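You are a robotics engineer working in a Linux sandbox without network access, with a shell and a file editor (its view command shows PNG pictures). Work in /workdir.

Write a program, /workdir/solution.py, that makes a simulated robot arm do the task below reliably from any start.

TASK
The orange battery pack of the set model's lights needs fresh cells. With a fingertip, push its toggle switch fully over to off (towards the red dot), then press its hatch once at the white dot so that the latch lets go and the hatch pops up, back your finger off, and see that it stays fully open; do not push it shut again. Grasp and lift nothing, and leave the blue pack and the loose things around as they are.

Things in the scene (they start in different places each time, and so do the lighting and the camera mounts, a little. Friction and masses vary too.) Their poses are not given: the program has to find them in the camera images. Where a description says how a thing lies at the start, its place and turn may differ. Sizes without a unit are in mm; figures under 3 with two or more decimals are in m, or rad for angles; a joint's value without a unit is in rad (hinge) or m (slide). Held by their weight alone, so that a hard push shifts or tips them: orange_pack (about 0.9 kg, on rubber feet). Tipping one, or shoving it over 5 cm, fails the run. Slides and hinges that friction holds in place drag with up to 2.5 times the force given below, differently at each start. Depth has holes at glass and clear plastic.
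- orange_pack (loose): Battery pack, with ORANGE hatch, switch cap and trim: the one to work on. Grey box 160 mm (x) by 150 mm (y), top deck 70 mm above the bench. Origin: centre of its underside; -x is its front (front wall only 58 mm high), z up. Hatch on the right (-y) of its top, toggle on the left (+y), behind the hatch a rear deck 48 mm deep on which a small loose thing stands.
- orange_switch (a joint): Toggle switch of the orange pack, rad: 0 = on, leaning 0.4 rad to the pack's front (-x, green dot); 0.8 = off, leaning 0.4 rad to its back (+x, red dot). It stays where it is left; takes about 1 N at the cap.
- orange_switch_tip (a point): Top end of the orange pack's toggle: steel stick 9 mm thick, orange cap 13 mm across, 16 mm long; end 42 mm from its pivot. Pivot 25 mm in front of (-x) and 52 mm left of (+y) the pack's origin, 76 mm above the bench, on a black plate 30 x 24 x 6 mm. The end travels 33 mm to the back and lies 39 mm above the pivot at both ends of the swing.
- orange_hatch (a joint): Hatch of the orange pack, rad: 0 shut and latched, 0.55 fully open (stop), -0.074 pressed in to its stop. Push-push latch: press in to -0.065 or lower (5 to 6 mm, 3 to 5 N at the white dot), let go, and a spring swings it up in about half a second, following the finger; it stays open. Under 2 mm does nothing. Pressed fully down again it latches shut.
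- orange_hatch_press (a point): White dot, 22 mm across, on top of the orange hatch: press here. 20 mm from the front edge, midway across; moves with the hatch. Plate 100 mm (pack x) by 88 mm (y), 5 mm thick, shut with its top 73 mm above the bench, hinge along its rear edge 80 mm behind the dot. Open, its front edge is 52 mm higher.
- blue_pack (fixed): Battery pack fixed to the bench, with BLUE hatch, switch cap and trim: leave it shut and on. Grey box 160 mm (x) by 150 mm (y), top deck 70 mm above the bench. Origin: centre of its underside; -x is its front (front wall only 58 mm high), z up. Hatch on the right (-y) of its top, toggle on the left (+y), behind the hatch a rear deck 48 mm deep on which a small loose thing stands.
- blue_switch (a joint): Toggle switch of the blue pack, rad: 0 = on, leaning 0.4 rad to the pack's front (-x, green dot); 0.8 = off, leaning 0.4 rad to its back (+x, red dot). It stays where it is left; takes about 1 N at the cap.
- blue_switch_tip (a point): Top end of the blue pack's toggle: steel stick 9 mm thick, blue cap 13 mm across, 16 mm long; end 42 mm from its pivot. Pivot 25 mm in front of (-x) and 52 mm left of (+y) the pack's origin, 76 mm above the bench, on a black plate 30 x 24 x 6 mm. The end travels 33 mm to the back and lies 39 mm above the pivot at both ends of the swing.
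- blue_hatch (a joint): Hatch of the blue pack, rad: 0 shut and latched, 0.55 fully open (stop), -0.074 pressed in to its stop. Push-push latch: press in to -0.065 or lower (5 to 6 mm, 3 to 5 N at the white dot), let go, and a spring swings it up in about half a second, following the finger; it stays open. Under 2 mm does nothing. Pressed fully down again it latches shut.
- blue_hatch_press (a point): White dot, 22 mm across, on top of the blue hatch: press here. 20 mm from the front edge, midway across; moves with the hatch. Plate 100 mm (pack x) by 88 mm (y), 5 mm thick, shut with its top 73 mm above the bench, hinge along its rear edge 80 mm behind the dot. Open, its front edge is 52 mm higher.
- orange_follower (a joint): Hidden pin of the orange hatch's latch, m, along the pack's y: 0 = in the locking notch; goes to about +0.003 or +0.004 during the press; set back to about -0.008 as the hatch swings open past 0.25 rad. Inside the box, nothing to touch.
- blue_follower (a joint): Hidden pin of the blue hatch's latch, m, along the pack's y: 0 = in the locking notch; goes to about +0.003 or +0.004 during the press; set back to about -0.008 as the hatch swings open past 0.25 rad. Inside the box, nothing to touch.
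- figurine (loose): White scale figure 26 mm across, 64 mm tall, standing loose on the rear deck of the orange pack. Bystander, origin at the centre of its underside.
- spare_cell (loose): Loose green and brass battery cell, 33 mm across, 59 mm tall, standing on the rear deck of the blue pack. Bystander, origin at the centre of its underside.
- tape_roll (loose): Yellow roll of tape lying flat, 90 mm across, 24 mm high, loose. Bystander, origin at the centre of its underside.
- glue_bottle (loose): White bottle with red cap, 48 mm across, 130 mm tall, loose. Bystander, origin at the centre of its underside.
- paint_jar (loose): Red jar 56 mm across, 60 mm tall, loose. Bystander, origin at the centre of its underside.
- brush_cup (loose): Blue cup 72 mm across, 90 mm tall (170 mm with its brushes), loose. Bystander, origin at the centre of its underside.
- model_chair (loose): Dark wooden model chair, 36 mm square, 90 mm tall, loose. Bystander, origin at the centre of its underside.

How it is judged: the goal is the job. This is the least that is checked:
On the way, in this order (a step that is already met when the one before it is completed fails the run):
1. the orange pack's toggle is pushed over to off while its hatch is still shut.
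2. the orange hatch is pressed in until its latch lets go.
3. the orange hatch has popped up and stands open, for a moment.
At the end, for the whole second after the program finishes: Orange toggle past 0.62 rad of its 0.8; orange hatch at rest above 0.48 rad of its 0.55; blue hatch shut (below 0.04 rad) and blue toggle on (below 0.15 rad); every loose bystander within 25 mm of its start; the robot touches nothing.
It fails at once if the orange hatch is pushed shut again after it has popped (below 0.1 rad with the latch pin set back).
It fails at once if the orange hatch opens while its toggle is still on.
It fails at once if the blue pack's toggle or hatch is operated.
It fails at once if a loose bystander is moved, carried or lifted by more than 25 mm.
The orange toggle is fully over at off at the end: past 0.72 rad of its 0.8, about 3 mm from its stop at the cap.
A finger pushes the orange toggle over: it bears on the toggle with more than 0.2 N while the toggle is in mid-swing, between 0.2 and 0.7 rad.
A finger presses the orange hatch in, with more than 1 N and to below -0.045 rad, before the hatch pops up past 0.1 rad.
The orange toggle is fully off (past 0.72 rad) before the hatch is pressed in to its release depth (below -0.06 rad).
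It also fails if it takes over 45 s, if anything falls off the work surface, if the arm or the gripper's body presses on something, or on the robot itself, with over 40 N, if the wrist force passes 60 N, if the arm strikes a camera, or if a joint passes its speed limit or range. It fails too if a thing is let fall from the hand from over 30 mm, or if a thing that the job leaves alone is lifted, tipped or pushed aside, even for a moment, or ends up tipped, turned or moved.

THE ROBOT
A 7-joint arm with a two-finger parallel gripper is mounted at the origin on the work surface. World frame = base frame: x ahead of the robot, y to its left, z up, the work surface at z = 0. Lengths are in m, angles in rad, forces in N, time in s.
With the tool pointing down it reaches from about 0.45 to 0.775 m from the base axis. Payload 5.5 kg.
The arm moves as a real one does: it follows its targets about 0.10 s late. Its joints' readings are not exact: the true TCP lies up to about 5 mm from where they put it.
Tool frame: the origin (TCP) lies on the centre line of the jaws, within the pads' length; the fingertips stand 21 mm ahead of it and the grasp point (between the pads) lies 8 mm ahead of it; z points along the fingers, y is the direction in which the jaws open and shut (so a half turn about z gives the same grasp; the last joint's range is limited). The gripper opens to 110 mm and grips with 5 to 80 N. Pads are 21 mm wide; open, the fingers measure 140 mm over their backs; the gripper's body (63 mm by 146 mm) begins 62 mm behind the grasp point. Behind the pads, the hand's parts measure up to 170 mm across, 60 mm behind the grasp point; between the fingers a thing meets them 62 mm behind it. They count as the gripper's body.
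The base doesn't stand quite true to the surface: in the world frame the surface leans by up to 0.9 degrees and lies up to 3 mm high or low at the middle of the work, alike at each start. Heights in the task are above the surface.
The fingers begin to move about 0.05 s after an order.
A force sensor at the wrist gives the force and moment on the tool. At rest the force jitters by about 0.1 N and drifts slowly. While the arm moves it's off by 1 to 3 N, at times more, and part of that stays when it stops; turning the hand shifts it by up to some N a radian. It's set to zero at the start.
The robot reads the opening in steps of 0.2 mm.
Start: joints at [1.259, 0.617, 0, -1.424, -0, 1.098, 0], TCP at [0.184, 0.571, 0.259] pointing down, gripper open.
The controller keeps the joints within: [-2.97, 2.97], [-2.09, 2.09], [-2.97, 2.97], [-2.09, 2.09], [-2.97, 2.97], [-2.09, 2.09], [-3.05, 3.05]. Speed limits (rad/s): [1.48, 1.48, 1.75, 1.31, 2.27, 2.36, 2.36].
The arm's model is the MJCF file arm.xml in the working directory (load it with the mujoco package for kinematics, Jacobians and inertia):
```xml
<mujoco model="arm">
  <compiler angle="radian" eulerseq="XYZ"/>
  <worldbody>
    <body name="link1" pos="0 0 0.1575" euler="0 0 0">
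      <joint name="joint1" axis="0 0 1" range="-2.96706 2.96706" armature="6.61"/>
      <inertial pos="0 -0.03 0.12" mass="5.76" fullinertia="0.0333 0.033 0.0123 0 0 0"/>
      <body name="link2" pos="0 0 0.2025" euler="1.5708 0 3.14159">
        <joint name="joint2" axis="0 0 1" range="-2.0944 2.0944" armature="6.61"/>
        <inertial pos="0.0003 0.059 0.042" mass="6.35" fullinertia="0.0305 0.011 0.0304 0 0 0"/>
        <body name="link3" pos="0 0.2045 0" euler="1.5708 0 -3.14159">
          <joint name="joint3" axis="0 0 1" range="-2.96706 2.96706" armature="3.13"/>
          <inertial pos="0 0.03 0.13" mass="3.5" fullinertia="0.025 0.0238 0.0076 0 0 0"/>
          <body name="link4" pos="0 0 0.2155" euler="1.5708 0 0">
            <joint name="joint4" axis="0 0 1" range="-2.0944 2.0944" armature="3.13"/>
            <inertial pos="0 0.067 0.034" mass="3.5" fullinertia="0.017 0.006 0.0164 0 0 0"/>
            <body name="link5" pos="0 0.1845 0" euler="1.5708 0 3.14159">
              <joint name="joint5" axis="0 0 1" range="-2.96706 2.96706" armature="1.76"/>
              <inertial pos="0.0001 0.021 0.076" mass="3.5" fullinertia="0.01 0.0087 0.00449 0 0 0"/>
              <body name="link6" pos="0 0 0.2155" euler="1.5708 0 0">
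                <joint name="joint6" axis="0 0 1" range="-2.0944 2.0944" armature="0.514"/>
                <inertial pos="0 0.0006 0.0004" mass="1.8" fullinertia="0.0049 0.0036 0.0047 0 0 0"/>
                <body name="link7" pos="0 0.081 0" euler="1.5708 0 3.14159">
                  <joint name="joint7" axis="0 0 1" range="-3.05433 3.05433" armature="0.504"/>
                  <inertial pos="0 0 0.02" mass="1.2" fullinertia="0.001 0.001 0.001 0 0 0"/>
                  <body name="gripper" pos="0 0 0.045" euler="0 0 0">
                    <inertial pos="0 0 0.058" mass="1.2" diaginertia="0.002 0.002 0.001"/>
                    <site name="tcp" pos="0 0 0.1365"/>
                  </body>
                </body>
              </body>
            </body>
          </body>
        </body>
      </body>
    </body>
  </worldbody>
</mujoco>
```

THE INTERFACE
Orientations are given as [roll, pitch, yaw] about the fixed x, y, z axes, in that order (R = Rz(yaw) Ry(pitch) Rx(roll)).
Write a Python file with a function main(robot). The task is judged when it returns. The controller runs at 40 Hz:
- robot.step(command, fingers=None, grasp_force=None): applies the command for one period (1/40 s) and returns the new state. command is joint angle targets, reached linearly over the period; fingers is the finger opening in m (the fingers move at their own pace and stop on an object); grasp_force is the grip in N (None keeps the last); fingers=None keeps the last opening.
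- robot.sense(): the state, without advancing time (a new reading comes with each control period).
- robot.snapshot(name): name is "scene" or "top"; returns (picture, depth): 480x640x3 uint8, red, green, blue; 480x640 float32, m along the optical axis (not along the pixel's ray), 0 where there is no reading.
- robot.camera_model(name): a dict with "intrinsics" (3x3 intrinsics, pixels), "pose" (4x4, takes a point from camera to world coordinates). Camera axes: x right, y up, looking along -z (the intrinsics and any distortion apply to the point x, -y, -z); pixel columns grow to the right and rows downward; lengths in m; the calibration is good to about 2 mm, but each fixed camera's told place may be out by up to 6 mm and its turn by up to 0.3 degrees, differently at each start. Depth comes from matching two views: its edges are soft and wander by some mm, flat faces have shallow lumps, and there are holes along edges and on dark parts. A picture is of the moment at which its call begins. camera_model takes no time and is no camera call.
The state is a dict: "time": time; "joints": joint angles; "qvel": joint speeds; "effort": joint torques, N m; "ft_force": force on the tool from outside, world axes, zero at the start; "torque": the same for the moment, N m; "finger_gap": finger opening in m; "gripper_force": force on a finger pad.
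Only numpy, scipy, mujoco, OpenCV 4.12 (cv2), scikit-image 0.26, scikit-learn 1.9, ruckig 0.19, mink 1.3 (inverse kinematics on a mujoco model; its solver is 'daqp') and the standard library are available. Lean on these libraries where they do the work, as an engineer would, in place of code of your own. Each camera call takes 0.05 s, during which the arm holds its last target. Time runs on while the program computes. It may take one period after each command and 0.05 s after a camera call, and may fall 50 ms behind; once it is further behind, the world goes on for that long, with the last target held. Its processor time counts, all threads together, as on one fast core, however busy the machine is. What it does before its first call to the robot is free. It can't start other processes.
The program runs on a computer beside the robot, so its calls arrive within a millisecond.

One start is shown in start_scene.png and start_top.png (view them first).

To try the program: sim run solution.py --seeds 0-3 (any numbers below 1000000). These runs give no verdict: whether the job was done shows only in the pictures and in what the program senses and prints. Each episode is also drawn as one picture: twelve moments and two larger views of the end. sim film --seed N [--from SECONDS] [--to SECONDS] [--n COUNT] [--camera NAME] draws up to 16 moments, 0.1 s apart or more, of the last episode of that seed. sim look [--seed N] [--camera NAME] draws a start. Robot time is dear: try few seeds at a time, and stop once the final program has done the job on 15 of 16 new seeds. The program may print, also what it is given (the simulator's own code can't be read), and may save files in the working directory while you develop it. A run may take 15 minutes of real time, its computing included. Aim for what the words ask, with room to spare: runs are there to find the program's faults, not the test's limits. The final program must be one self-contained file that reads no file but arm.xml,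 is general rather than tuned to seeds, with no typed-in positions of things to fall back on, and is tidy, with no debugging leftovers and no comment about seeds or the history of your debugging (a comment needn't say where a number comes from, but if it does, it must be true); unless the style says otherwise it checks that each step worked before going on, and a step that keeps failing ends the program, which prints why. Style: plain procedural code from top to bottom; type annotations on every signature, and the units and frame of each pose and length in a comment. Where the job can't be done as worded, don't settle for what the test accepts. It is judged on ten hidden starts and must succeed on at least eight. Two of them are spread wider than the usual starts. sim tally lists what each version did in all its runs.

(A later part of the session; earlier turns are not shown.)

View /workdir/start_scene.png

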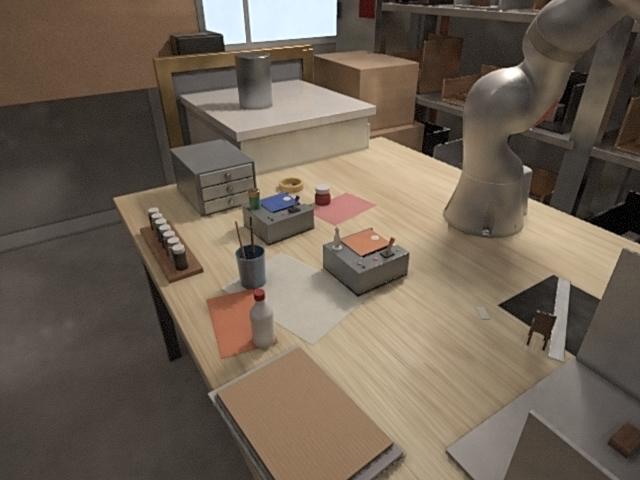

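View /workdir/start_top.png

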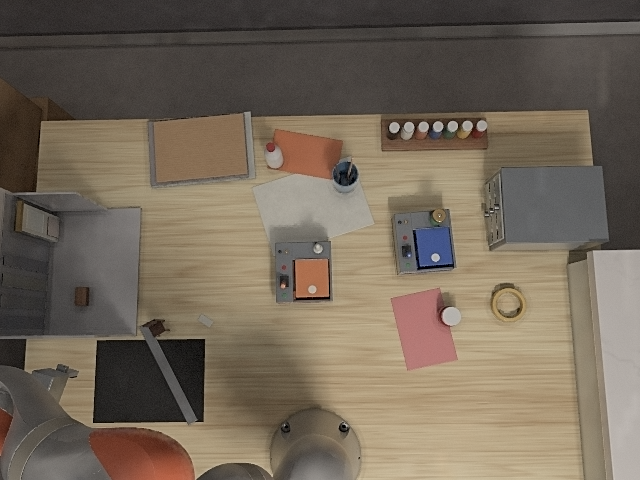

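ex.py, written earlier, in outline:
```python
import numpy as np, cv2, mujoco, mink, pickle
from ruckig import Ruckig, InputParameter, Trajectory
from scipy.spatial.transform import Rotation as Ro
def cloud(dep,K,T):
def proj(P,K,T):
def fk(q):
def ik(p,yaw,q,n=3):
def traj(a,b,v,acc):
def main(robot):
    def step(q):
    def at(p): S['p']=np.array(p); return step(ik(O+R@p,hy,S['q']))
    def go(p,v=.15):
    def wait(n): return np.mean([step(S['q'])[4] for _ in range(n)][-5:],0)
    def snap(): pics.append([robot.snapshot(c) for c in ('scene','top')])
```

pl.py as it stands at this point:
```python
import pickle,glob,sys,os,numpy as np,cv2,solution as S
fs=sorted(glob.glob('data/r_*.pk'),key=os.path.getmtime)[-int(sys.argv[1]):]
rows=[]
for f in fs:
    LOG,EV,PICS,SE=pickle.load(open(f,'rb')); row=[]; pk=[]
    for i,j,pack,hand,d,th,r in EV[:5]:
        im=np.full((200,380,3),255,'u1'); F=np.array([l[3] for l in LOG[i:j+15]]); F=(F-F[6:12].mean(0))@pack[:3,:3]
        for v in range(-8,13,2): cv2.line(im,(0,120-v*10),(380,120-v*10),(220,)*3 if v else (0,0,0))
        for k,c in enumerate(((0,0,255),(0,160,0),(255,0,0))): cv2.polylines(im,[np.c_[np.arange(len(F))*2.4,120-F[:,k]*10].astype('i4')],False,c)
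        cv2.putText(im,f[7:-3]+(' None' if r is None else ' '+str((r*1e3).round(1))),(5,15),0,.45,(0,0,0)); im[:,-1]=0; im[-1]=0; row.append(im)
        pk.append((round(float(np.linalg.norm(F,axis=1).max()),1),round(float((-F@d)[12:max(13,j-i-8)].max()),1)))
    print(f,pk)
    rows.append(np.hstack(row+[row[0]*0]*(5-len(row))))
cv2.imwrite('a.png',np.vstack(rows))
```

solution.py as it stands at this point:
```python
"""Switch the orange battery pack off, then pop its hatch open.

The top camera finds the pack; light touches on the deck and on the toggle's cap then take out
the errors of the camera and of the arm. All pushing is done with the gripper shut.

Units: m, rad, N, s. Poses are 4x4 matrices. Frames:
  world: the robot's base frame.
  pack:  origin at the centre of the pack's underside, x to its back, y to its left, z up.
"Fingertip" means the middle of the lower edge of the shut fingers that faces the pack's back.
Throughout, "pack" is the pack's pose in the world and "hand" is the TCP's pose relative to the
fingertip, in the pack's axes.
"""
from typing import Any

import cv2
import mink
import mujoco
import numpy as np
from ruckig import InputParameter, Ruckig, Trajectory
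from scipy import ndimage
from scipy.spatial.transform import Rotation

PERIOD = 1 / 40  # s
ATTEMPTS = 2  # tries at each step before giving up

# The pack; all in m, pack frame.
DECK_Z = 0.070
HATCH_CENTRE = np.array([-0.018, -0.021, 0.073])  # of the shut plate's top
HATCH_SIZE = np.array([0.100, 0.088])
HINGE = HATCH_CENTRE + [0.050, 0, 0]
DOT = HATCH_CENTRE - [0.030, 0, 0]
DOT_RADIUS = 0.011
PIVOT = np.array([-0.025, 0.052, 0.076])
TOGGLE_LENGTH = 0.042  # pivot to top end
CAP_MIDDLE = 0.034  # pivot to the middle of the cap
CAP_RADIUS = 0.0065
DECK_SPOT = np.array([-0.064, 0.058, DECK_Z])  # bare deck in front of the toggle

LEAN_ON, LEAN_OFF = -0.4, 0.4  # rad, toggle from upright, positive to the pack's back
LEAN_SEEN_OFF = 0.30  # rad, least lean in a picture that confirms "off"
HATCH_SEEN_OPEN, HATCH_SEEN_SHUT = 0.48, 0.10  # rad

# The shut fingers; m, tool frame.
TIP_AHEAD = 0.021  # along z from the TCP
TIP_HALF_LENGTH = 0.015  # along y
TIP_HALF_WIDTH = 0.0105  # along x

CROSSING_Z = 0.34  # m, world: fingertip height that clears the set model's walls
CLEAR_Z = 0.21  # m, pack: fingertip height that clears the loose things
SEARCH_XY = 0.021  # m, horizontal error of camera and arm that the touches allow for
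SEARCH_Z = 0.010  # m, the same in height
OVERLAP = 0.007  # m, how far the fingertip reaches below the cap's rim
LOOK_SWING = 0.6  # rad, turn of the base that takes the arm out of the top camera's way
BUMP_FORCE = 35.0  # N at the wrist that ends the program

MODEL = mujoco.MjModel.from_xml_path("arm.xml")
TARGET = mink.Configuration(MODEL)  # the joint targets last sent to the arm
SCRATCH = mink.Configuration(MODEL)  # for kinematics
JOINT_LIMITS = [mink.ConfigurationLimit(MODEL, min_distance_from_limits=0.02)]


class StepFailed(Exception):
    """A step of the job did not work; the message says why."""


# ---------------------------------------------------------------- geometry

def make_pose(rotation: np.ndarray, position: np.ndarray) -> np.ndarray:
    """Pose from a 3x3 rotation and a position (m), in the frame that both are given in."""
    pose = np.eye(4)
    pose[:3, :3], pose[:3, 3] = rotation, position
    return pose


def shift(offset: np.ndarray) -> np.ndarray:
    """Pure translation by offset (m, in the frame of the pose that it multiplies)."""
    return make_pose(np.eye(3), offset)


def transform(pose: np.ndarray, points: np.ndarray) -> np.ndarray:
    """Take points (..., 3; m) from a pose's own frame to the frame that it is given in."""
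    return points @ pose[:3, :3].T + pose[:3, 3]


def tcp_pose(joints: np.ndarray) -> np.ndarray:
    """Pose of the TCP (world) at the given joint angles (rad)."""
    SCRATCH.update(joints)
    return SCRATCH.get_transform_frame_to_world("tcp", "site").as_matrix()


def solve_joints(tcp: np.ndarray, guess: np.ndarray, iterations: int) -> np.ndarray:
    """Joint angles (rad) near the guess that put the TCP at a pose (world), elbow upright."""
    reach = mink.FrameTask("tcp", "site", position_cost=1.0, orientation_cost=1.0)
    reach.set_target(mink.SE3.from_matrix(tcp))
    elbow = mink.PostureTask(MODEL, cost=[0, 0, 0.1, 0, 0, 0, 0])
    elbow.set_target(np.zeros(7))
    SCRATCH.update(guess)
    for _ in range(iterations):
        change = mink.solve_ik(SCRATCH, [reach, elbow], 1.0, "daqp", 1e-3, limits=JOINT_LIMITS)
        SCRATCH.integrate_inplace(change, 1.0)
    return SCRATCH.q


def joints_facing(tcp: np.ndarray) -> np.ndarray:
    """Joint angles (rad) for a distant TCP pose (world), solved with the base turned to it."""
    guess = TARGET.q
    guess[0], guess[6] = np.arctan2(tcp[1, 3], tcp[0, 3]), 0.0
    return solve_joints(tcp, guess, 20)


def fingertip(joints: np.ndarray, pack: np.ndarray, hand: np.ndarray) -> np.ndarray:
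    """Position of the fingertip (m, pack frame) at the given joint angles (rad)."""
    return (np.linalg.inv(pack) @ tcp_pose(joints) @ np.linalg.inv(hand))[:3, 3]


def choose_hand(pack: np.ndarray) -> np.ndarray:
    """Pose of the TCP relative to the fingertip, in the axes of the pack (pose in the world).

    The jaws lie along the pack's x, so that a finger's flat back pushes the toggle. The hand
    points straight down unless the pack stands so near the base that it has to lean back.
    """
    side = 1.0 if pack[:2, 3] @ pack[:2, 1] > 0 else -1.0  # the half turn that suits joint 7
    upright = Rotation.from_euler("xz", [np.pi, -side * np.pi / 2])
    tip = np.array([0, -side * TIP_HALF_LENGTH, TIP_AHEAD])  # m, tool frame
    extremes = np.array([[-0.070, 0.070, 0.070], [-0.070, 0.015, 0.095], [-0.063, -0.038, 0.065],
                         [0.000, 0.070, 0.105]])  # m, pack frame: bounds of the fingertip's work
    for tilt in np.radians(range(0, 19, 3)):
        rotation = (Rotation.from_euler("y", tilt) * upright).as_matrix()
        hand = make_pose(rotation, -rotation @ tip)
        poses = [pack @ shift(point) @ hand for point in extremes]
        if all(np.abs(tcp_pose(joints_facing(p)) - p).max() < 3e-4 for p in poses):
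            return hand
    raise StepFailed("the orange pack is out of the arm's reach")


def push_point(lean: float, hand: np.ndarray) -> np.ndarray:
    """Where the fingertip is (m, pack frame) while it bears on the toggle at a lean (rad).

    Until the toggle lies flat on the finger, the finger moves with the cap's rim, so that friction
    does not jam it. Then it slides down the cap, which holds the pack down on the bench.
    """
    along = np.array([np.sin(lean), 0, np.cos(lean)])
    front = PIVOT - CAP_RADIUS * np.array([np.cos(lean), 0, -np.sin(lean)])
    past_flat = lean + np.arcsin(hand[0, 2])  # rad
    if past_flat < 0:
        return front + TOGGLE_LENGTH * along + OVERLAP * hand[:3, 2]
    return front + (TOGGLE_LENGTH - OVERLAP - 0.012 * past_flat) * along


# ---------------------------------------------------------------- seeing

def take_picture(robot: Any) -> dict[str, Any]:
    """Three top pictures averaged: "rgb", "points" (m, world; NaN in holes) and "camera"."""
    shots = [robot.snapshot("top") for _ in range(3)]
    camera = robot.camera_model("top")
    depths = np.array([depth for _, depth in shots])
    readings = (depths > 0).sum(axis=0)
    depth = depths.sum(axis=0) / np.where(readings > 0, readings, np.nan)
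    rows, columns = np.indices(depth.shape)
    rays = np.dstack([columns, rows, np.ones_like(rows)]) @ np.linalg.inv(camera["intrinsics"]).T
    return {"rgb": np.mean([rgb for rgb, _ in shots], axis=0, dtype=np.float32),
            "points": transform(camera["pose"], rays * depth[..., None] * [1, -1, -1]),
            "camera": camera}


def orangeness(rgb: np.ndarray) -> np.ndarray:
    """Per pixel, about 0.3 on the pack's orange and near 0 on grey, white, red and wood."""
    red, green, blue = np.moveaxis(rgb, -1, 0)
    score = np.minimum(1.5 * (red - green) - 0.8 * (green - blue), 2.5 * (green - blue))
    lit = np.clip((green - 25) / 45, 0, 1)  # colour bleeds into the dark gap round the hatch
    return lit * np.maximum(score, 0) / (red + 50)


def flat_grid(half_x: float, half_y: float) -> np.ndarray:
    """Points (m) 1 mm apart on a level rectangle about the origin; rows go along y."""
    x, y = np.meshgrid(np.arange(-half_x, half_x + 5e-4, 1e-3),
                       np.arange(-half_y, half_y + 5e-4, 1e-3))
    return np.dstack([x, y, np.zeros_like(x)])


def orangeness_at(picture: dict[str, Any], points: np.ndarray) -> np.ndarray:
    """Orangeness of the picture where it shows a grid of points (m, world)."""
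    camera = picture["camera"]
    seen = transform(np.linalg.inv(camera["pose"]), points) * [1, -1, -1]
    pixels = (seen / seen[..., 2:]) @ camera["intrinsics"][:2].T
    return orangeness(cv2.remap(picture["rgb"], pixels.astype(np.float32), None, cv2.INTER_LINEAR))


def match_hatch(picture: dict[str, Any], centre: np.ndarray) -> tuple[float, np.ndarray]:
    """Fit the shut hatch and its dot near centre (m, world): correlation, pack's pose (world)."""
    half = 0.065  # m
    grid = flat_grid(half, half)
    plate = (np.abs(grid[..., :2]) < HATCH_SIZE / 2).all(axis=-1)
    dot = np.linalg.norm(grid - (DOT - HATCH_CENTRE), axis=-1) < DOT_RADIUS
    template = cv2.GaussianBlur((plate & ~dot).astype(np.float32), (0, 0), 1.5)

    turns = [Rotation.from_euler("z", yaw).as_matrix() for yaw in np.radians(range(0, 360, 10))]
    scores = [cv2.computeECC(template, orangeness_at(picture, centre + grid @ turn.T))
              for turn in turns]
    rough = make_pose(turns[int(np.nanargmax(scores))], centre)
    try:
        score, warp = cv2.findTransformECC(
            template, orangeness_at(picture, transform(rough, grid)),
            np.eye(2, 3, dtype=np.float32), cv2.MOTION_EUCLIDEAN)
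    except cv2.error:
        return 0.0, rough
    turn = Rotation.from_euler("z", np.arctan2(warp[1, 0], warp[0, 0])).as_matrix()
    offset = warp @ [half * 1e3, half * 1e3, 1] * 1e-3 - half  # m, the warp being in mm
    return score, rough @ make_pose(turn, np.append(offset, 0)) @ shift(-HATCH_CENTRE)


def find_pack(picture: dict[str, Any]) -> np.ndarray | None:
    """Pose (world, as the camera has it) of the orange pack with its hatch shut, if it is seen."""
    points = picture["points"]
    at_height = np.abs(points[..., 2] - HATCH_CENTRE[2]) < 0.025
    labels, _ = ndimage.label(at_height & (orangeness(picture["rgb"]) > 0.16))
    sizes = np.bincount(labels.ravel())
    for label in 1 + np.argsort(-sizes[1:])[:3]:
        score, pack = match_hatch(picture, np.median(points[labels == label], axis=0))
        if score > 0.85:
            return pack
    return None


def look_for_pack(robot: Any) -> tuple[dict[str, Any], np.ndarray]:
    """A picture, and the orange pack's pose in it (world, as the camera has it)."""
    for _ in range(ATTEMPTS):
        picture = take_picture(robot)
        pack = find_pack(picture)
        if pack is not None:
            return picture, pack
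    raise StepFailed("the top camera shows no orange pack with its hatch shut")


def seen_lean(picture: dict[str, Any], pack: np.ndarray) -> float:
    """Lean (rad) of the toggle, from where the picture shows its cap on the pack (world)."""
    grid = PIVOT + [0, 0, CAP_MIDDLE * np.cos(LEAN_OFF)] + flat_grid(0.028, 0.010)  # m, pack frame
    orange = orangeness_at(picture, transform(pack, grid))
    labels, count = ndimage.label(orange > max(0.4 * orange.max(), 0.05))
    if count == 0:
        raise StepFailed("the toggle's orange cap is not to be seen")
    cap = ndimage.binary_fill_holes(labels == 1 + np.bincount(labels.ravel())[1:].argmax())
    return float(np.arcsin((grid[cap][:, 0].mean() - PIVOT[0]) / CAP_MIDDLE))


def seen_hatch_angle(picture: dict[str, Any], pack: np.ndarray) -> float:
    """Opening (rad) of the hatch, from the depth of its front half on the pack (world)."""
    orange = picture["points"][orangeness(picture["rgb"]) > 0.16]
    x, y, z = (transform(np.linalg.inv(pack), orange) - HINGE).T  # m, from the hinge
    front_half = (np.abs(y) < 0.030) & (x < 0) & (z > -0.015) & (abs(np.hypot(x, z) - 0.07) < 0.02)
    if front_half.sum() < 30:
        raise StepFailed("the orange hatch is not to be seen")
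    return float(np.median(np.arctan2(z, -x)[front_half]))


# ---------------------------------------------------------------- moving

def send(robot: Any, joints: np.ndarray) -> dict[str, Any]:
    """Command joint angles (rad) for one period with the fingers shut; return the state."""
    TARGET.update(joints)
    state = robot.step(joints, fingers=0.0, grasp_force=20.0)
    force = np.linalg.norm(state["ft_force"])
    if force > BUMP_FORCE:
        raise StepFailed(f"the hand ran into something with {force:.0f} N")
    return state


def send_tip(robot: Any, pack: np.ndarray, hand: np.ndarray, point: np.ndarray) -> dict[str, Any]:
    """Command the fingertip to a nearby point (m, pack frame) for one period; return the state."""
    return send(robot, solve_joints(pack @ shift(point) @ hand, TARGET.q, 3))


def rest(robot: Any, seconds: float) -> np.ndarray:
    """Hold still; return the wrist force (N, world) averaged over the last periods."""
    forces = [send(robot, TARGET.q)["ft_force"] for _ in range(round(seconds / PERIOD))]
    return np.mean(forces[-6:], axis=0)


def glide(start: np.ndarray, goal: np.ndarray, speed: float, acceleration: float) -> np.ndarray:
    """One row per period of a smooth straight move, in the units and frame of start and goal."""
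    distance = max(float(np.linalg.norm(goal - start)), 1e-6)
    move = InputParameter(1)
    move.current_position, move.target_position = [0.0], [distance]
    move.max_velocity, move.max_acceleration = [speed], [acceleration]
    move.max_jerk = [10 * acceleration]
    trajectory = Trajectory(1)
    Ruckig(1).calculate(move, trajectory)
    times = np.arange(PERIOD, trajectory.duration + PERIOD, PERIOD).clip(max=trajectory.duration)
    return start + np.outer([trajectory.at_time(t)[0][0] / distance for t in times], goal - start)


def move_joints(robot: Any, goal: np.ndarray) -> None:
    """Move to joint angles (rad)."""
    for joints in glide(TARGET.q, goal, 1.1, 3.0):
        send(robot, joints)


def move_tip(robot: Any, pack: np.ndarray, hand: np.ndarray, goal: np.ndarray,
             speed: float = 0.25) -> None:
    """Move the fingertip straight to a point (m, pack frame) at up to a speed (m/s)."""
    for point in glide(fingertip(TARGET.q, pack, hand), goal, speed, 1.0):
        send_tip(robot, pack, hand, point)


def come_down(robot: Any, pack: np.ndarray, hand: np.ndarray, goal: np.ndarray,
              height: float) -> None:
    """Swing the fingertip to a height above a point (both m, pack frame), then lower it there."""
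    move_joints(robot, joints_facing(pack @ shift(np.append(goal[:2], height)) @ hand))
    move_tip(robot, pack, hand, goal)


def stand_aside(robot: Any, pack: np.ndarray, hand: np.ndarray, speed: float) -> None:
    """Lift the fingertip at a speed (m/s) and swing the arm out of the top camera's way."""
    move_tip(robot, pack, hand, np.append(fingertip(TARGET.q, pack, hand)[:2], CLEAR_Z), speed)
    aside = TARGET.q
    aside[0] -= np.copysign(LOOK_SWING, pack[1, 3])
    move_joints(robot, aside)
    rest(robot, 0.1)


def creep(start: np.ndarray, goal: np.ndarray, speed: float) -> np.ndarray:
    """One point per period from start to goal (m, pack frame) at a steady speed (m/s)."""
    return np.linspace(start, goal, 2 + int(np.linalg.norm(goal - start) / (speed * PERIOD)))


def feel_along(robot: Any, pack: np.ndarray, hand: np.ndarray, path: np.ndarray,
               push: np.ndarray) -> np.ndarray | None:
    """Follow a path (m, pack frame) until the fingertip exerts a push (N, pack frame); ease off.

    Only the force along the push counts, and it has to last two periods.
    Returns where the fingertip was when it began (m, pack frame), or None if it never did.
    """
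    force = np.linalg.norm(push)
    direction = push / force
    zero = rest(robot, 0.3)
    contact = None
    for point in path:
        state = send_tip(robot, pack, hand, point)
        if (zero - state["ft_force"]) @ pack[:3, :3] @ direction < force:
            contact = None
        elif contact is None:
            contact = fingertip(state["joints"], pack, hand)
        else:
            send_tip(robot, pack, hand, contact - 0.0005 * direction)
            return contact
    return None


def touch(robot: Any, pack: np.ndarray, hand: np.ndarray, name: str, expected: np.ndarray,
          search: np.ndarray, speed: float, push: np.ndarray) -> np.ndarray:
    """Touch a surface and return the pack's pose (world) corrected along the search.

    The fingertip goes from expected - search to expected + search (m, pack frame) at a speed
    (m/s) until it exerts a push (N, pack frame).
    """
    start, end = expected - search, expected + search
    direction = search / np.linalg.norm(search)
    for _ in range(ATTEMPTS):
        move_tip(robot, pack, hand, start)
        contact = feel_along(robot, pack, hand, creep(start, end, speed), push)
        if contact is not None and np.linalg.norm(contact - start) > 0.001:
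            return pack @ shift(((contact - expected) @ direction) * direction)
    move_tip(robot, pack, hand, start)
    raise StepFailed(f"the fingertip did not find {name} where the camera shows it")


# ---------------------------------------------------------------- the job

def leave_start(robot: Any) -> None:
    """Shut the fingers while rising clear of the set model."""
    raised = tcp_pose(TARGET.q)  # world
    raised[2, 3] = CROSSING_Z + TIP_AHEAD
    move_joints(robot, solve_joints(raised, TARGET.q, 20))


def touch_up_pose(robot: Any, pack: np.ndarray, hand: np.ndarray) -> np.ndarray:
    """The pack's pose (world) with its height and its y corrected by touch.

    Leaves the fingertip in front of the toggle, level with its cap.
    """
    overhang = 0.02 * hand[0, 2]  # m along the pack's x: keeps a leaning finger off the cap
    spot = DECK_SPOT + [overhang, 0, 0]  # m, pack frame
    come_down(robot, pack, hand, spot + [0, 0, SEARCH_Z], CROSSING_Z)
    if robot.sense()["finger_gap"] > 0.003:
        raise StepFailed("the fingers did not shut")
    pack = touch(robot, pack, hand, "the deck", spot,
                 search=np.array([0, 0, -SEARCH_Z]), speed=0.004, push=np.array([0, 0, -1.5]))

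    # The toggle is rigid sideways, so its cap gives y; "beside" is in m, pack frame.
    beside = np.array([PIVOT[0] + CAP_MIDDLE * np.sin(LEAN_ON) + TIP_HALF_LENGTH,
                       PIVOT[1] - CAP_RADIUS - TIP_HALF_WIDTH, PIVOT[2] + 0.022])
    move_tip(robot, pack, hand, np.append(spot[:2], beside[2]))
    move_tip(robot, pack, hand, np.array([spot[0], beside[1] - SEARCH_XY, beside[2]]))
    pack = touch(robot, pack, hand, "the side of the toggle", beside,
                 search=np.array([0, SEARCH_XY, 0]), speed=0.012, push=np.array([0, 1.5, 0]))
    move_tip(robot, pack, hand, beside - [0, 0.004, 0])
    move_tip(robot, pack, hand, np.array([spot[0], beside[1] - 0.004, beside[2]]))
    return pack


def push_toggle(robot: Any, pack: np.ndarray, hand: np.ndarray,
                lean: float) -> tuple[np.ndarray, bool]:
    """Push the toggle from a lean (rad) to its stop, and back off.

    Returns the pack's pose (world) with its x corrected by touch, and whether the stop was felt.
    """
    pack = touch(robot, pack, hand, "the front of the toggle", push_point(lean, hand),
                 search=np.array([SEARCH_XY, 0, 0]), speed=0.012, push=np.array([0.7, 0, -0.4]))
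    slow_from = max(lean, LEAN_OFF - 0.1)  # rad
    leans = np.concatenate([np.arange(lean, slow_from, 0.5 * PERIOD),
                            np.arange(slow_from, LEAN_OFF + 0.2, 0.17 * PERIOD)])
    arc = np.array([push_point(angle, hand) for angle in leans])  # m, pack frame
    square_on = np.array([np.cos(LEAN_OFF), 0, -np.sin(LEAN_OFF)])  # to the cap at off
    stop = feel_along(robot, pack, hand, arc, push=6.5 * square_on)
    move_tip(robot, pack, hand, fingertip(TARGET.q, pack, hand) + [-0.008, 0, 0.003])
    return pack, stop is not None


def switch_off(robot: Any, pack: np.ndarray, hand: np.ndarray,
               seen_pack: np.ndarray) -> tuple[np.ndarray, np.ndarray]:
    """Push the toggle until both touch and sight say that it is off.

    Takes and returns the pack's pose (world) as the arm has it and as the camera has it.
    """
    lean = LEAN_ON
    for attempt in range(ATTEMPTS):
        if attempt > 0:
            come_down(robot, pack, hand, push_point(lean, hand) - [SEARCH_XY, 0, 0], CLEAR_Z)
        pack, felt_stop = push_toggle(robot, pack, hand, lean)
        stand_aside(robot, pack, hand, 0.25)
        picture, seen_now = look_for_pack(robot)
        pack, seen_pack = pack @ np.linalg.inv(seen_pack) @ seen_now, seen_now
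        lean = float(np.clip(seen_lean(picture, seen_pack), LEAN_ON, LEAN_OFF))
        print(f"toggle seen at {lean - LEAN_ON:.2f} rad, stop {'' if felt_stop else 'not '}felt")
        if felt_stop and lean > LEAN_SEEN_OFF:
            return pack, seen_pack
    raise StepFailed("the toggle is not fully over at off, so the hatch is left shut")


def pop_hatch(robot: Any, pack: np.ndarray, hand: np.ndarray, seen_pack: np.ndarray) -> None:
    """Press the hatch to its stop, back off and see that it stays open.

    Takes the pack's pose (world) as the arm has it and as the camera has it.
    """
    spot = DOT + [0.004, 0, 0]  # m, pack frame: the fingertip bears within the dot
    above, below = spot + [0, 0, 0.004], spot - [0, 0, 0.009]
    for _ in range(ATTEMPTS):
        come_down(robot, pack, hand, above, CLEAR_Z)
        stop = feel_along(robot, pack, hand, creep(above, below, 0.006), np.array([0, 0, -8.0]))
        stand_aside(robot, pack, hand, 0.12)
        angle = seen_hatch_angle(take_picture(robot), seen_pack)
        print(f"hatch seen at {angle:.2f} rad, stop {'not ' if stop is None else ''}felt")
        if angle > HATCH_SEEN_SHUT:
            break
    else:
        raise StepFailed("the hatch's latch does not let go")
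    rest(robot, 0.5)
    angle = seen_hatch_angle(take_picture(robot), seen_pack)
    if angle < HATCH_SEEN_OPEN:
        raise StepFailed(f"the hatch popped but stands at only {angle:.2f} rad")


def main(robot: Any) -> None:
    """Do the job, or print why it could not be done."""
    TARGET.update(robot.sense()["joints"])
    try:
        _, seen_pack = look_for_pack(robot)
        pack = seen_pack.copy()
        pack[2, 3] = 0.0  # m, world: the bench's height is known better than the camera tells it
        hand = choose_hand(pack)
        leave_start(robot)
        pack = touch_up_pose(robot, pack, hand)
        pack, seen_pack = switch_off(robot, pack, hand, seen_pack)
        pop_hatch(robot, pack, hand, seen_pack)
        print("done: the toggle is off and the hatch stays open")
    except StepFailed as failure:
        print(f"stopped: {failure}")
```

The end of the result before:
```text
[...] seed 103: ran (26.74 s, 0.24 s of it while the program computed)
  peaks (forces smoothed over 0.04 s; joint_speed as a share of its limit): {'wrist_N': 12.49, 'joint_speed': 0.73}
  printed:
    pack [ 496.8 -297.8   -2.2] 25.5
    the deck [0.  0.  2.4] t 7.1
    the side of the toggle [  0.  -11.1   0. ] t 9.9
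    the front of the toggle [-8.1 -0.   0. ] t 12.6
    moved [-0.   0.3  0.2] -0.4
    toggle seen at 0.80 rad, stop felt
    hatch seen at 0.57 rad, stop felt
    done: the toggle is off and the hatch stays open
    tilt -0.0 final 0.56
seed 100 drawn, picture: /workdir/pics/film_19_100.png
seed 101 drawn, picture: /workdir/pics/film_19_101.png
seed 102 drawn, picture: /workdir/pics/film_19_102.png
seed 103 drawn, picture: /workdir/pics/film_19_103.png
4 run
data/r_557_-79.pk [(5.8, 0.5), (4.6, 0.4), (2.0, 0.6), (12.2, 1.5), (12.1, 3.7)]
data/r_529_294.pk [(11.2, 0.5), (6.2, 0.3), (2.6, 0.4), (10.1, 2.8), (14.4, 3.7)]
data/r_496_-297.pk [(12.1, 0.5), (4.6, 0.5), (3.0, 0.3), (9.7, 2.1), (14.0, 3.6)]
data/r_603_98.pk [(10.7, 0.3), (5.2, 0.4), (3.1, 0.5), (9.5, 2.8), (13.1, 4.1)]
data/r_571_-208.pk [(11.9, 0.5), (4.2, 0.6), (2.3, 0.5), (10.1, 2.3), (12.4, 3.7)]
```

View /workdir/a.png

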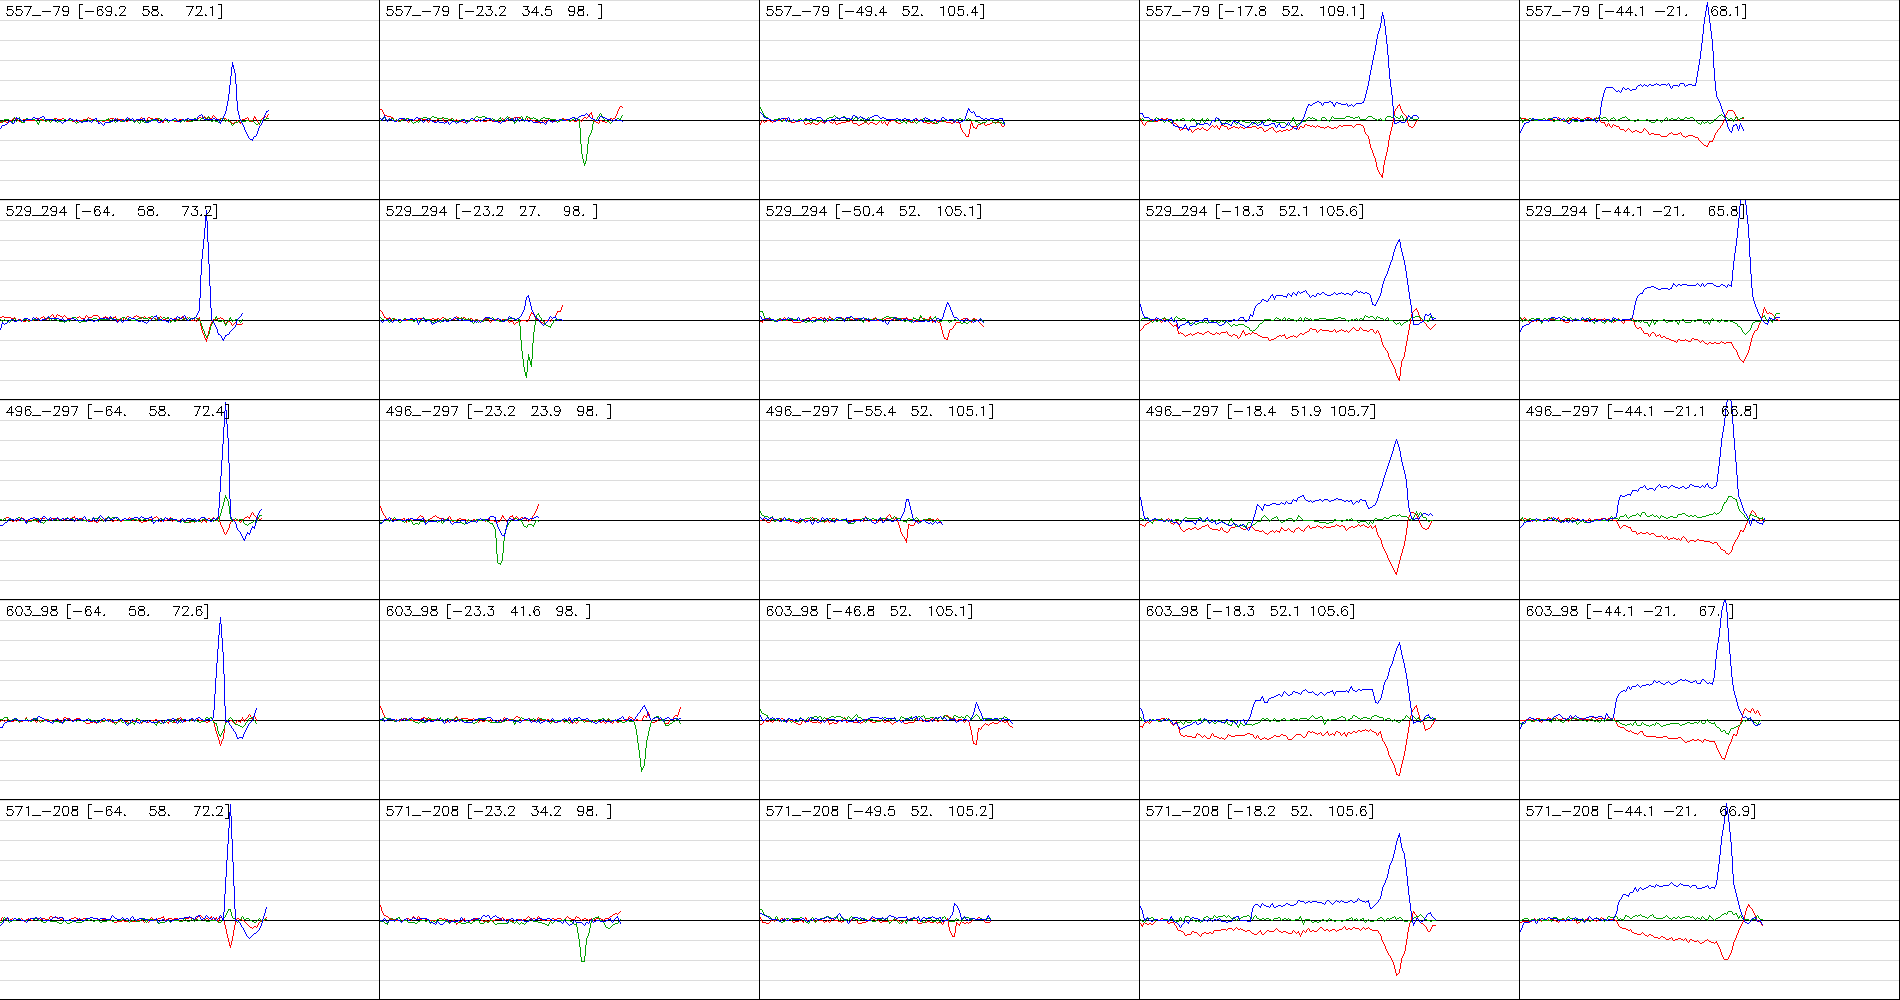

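```bash
cd /workdir; python - <<'E'
s=open('solution.py').read()
a="""        pack, seen_pack = pack @ np.linalg.inv(seen_pack) @ seen_now, seen_now
"""
assert a in s
s=s.replace(a,"""        slid = np.linalg.inv(seen_pack) @ seen_now  # pack frame: how the push has moved the pack
        slid[2, 3] = 0.0
        pack, seen_pack = pack @ slid, seen_now
""").replace("6.5 * square_on","7.5 * square_on")
open('solution.py','w').write(s)
import pickle,glob,os,numpy as np,cv2
o=[]
for f in sorted(glob.glob('data/r_*.pk'),key=os.path.getmtime)[-8:]:
    L,E,P,SE=pickle.load(open(f,'rb')); a,b=P[0]['rgb'],P[-1]['rgb']
    o.append(np.dstack([a.mean(2),b.mean(2),b.mean(2)])[100:340,110:540])
cv2.imwrite('a.png',cv2.resize(np.vstack([np.hstack(o[i:i+2]) for i in range(0,8,2)]),None,fx=1.8,fy=1.8).astype('u1'))
E
```

View /workdir/a.png

View /workdir/pics/film_19_102.png

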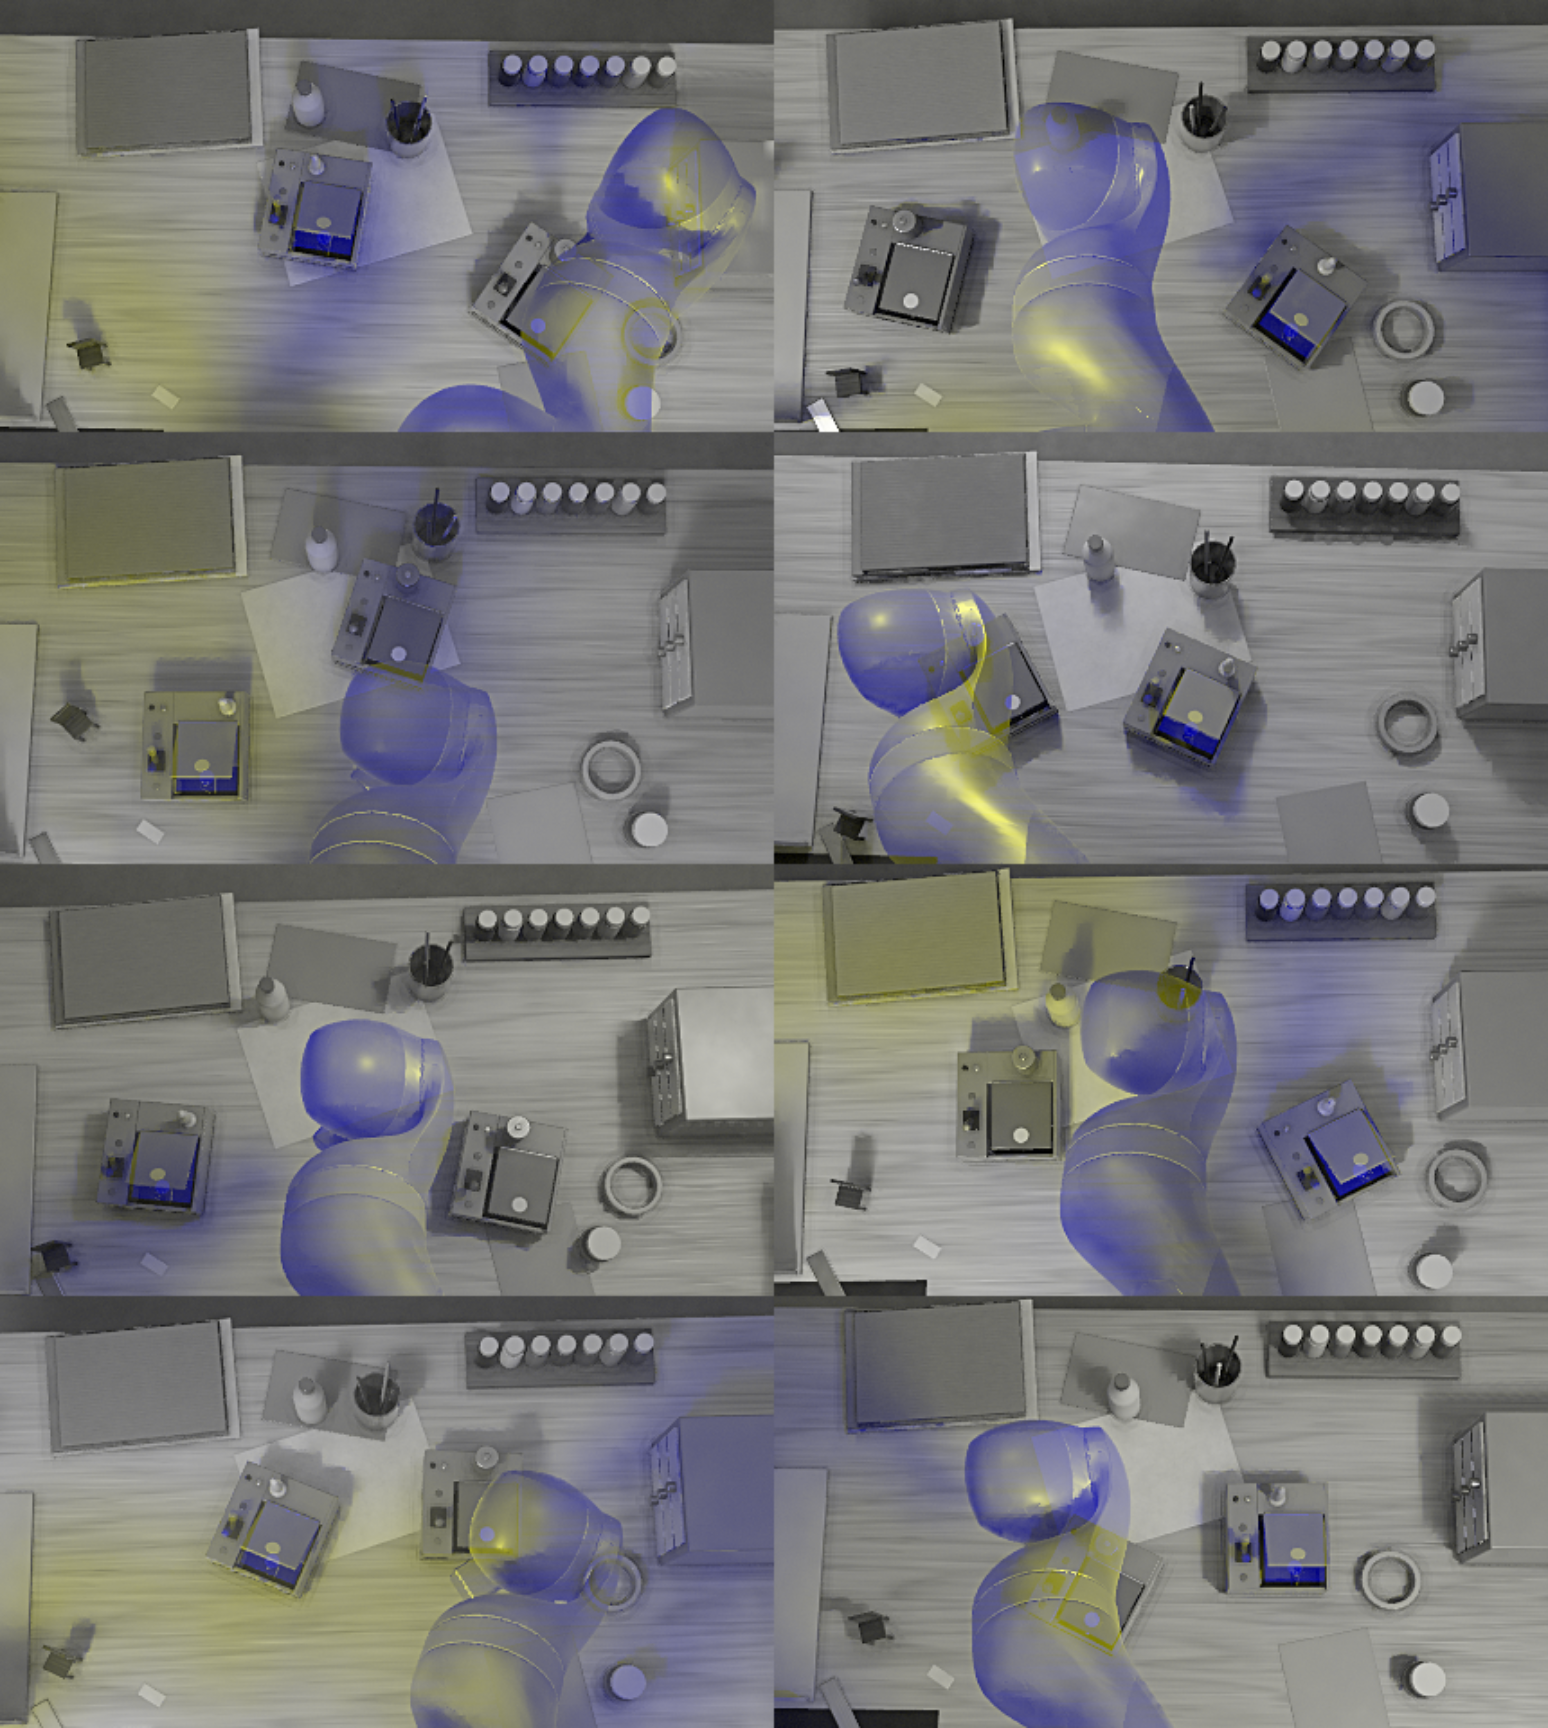

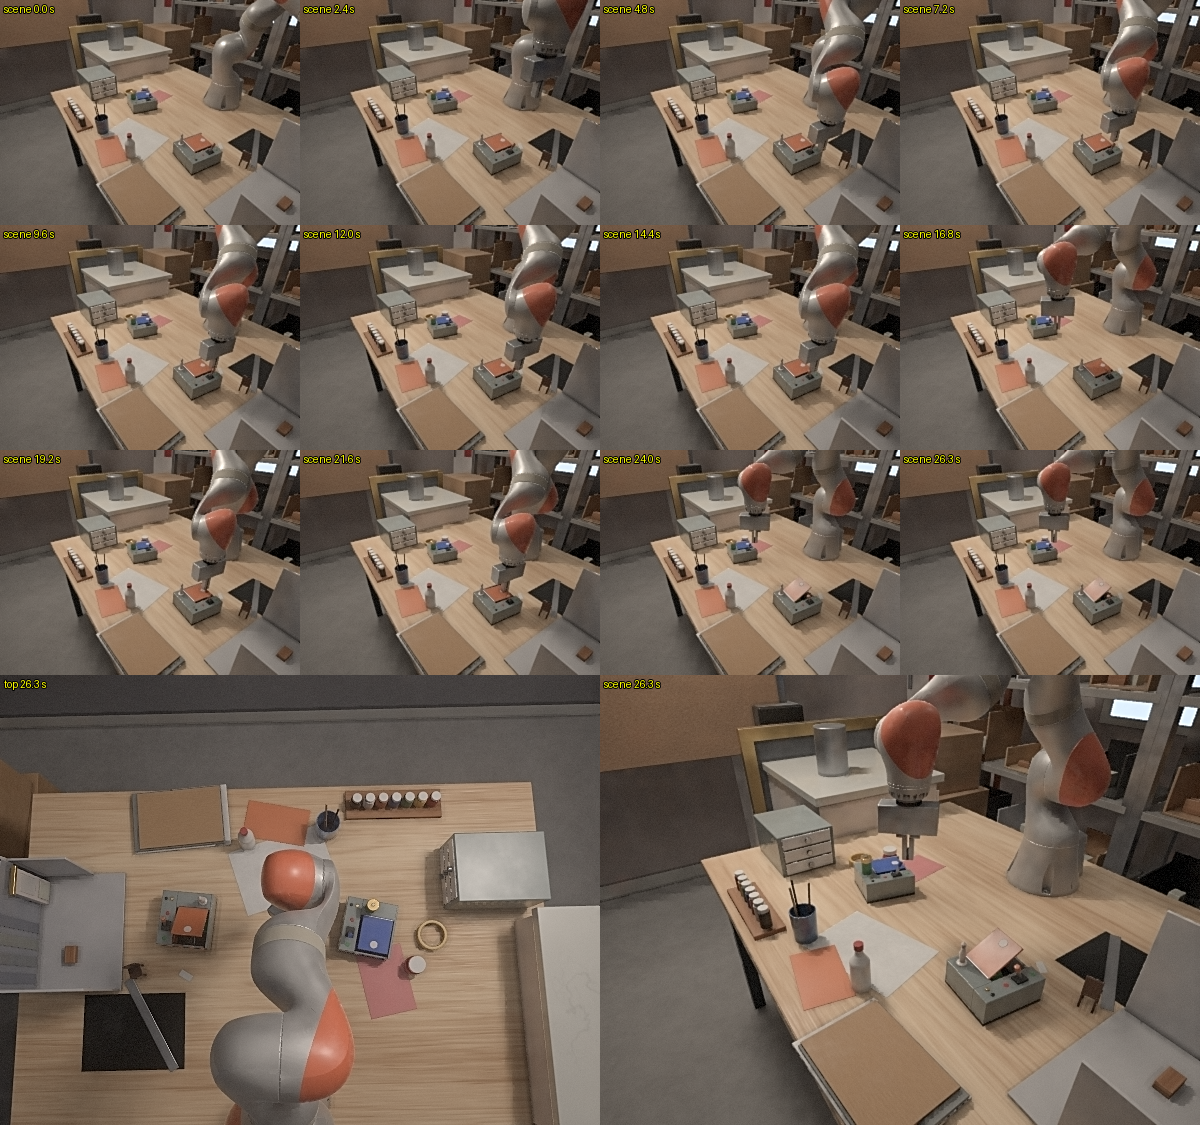

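```bash
cd /workdir; python - <<'E'
s=open('solution.py').read()
def rep(a,b):
    global s
    assert s.count(a)==1,a
    s=s.replace(a,b)
rep('''    orange = picture["points"][orangeness(picture["rgb"]) > 0.16]
    x, y, z = (transform(np.linalg.inv(pack), orange) - HINGE).T  # m, from the hinge
''','''    points = transform(np.linalg.inv(pack), picture["points"].reshape(-1, 3))  # m, pack frame
    x, y, z = (points - HINGE).T
''')
rep("(z > -0.015)","(z > -0.010)")
rep('orangeness(picture["rgb"]) > 0.16))','orangeness(picture["rgb"]) > 0.09))')
rep("score > 0.85","score > 0.8")
rep("the orange hatch is not to be seen","the top camera shows no hatch where the orange pack stands")
open('solution.py','w').write(s)
E
cat > st.py <<'E'
import pickle,glob,os,numpy as np,solution as S
from ex import proj
res={}
for f in sorted(glob.glob('data/r_*.pk'),key=os.path.getmtime):
    L,E,P,SE=pickle.load(open(f,'rb')); p=P[-3]; ref=SE[-1]
    print(round(S.seen_hatch_angle(P[0],SE[0]),3),round(S.seen_hatch_angle(P[-1],ref),3),end=' | ')
    u=proj(S.transform(ref,S.HATCH_CENTRE),p['camera']['intrinsics'],p['camera']['pose']); v,w=np.indices((480,640))
    g=lambda s,o:np.exp(-((w-u[0]-o)**2+(v-u[1])**2)/2/s**2)[...,None]
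    lin=(p['rgb']/255)**2.2
    for n,im in dict(same=lin,dim=lin*.3,bright=lin*2.2,glare=lin+.3*g(60,0),hard=lin+.45*g(20,12),warm=lin*[1.25,1,.7],cool=lin*[.8,1,1.3]).items():
        q=dict(p,rgb=(np.clip(im,0,1)**(1/2.2)*255).astype('f4')); r=S.find_pack(q)
        if r is None: res.setdefault(n,[]).append(None); continue
        d=np.linalg.inv(ref)@r
        try: l=round(S.seen_lean(q,r),2)
        except S.StepFailed: l=None
        res.setdefault(n,[]).append((round(float(np.linalg.norm(d[:2,3])*1e3),1),round(float(np.degrees(np.arctan2(d[1,0],d[0,0])))),l))
print()
for n in res: print(n,res[n])
E
python st.py
```

```text
0.013 0.558 | 0.016 0.574 | 0.003 0.553 | 0.017 0.568 | 0.012 0.558 | 0.004 0.556 | -0.008 0.567 | 0.014 0.553 | 0.01 0.561 | 0.016 0.566 | 0.011 0.556 | 
same [(0.0, 0, 0.39), (0.0, 0, 0.39), (0.0, 0, 0.42), (0.0, 0, 0.36), (0.0, 0, 0.38), (0.0, 0, 0.37), (0.0, 0, 0.41), (0.0, 0, 0.44), (0.0, 0, 0.42), (0.0, 0, 0.44), (0.0, 0, 0.37)]
dim [(0.2, 0, 0.46), (0.6, 0, 0.38), (0.5, 0, 0.49), (0.2, 0, 0.33), (0.6, 0, 0.36), (1.5, -1, 0.36), (0.5, 0, 0.49), (1.0, -1, 0.42), (0.6, 0, 0.38), (1.3, 0, 0.43), (0.9, 0, 0.4)]
bright [(0.4, 0, 0.37), (1.1, -1, 0.35), (0.3, 0, 0.39), (0.2, 0, 0.35), (0.5, 0, 0.36), (1.2, 1, 0.38), (0.3, 0, 0.39), (0.8, 0, 0.42), (0.4, 0, 0.39), (1.7, 2, 0.5), (0.8, -1, 0.36)]
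glare [(0.1, 0, 0.42), (0.6, 0, 0.38), (0.5, 0, 0.46), None, (0.6, 0, 0.36), (1.1, 0, 0.37), (0.3, 0, 0.48), None, (0.5, 0, 0.4), (0.9, 0, 0.41), (0.9, 0, 0.38)]
hard [(1.0, 0, 0.4), (1.5, 0, 0.38), (1.2, 0, 0.41), None, (1.0, 0, 0.36), (1.2, -1, 0.36), (1.0, 0, 0.43), None, (1.2, 0, 0.4), (0.9, 0, 0.42), (1.8, 0, 0.37)]
warm [(0.2, 0, 0.47), (0.1, 0, 0.49), (0.1, 0, 0.49), (0.3, 0, 0.47), (0.5, 0, 0.5), (0.2, 0, 0.39), (0.1, 0, 0.53), (0.1, 0, 0.47), (0.2, 0, 0.46), (0.2, 0, 0.42), (0.4, 0, 0.48)]
cool [(1.1, 0, 0.38), (1.4, 0, 0.39), (1.3, 0, 0.31), (1.4, 0, 0.45), (1.2, 0, 0.36), (1.4, 0, 0.43), (1.2, 0, 0.34), (1.4, 0, 0.43), (0.5, 0, 0.37), (2.5, 1, 0.49), (1.5, 0, 0.35)]
```

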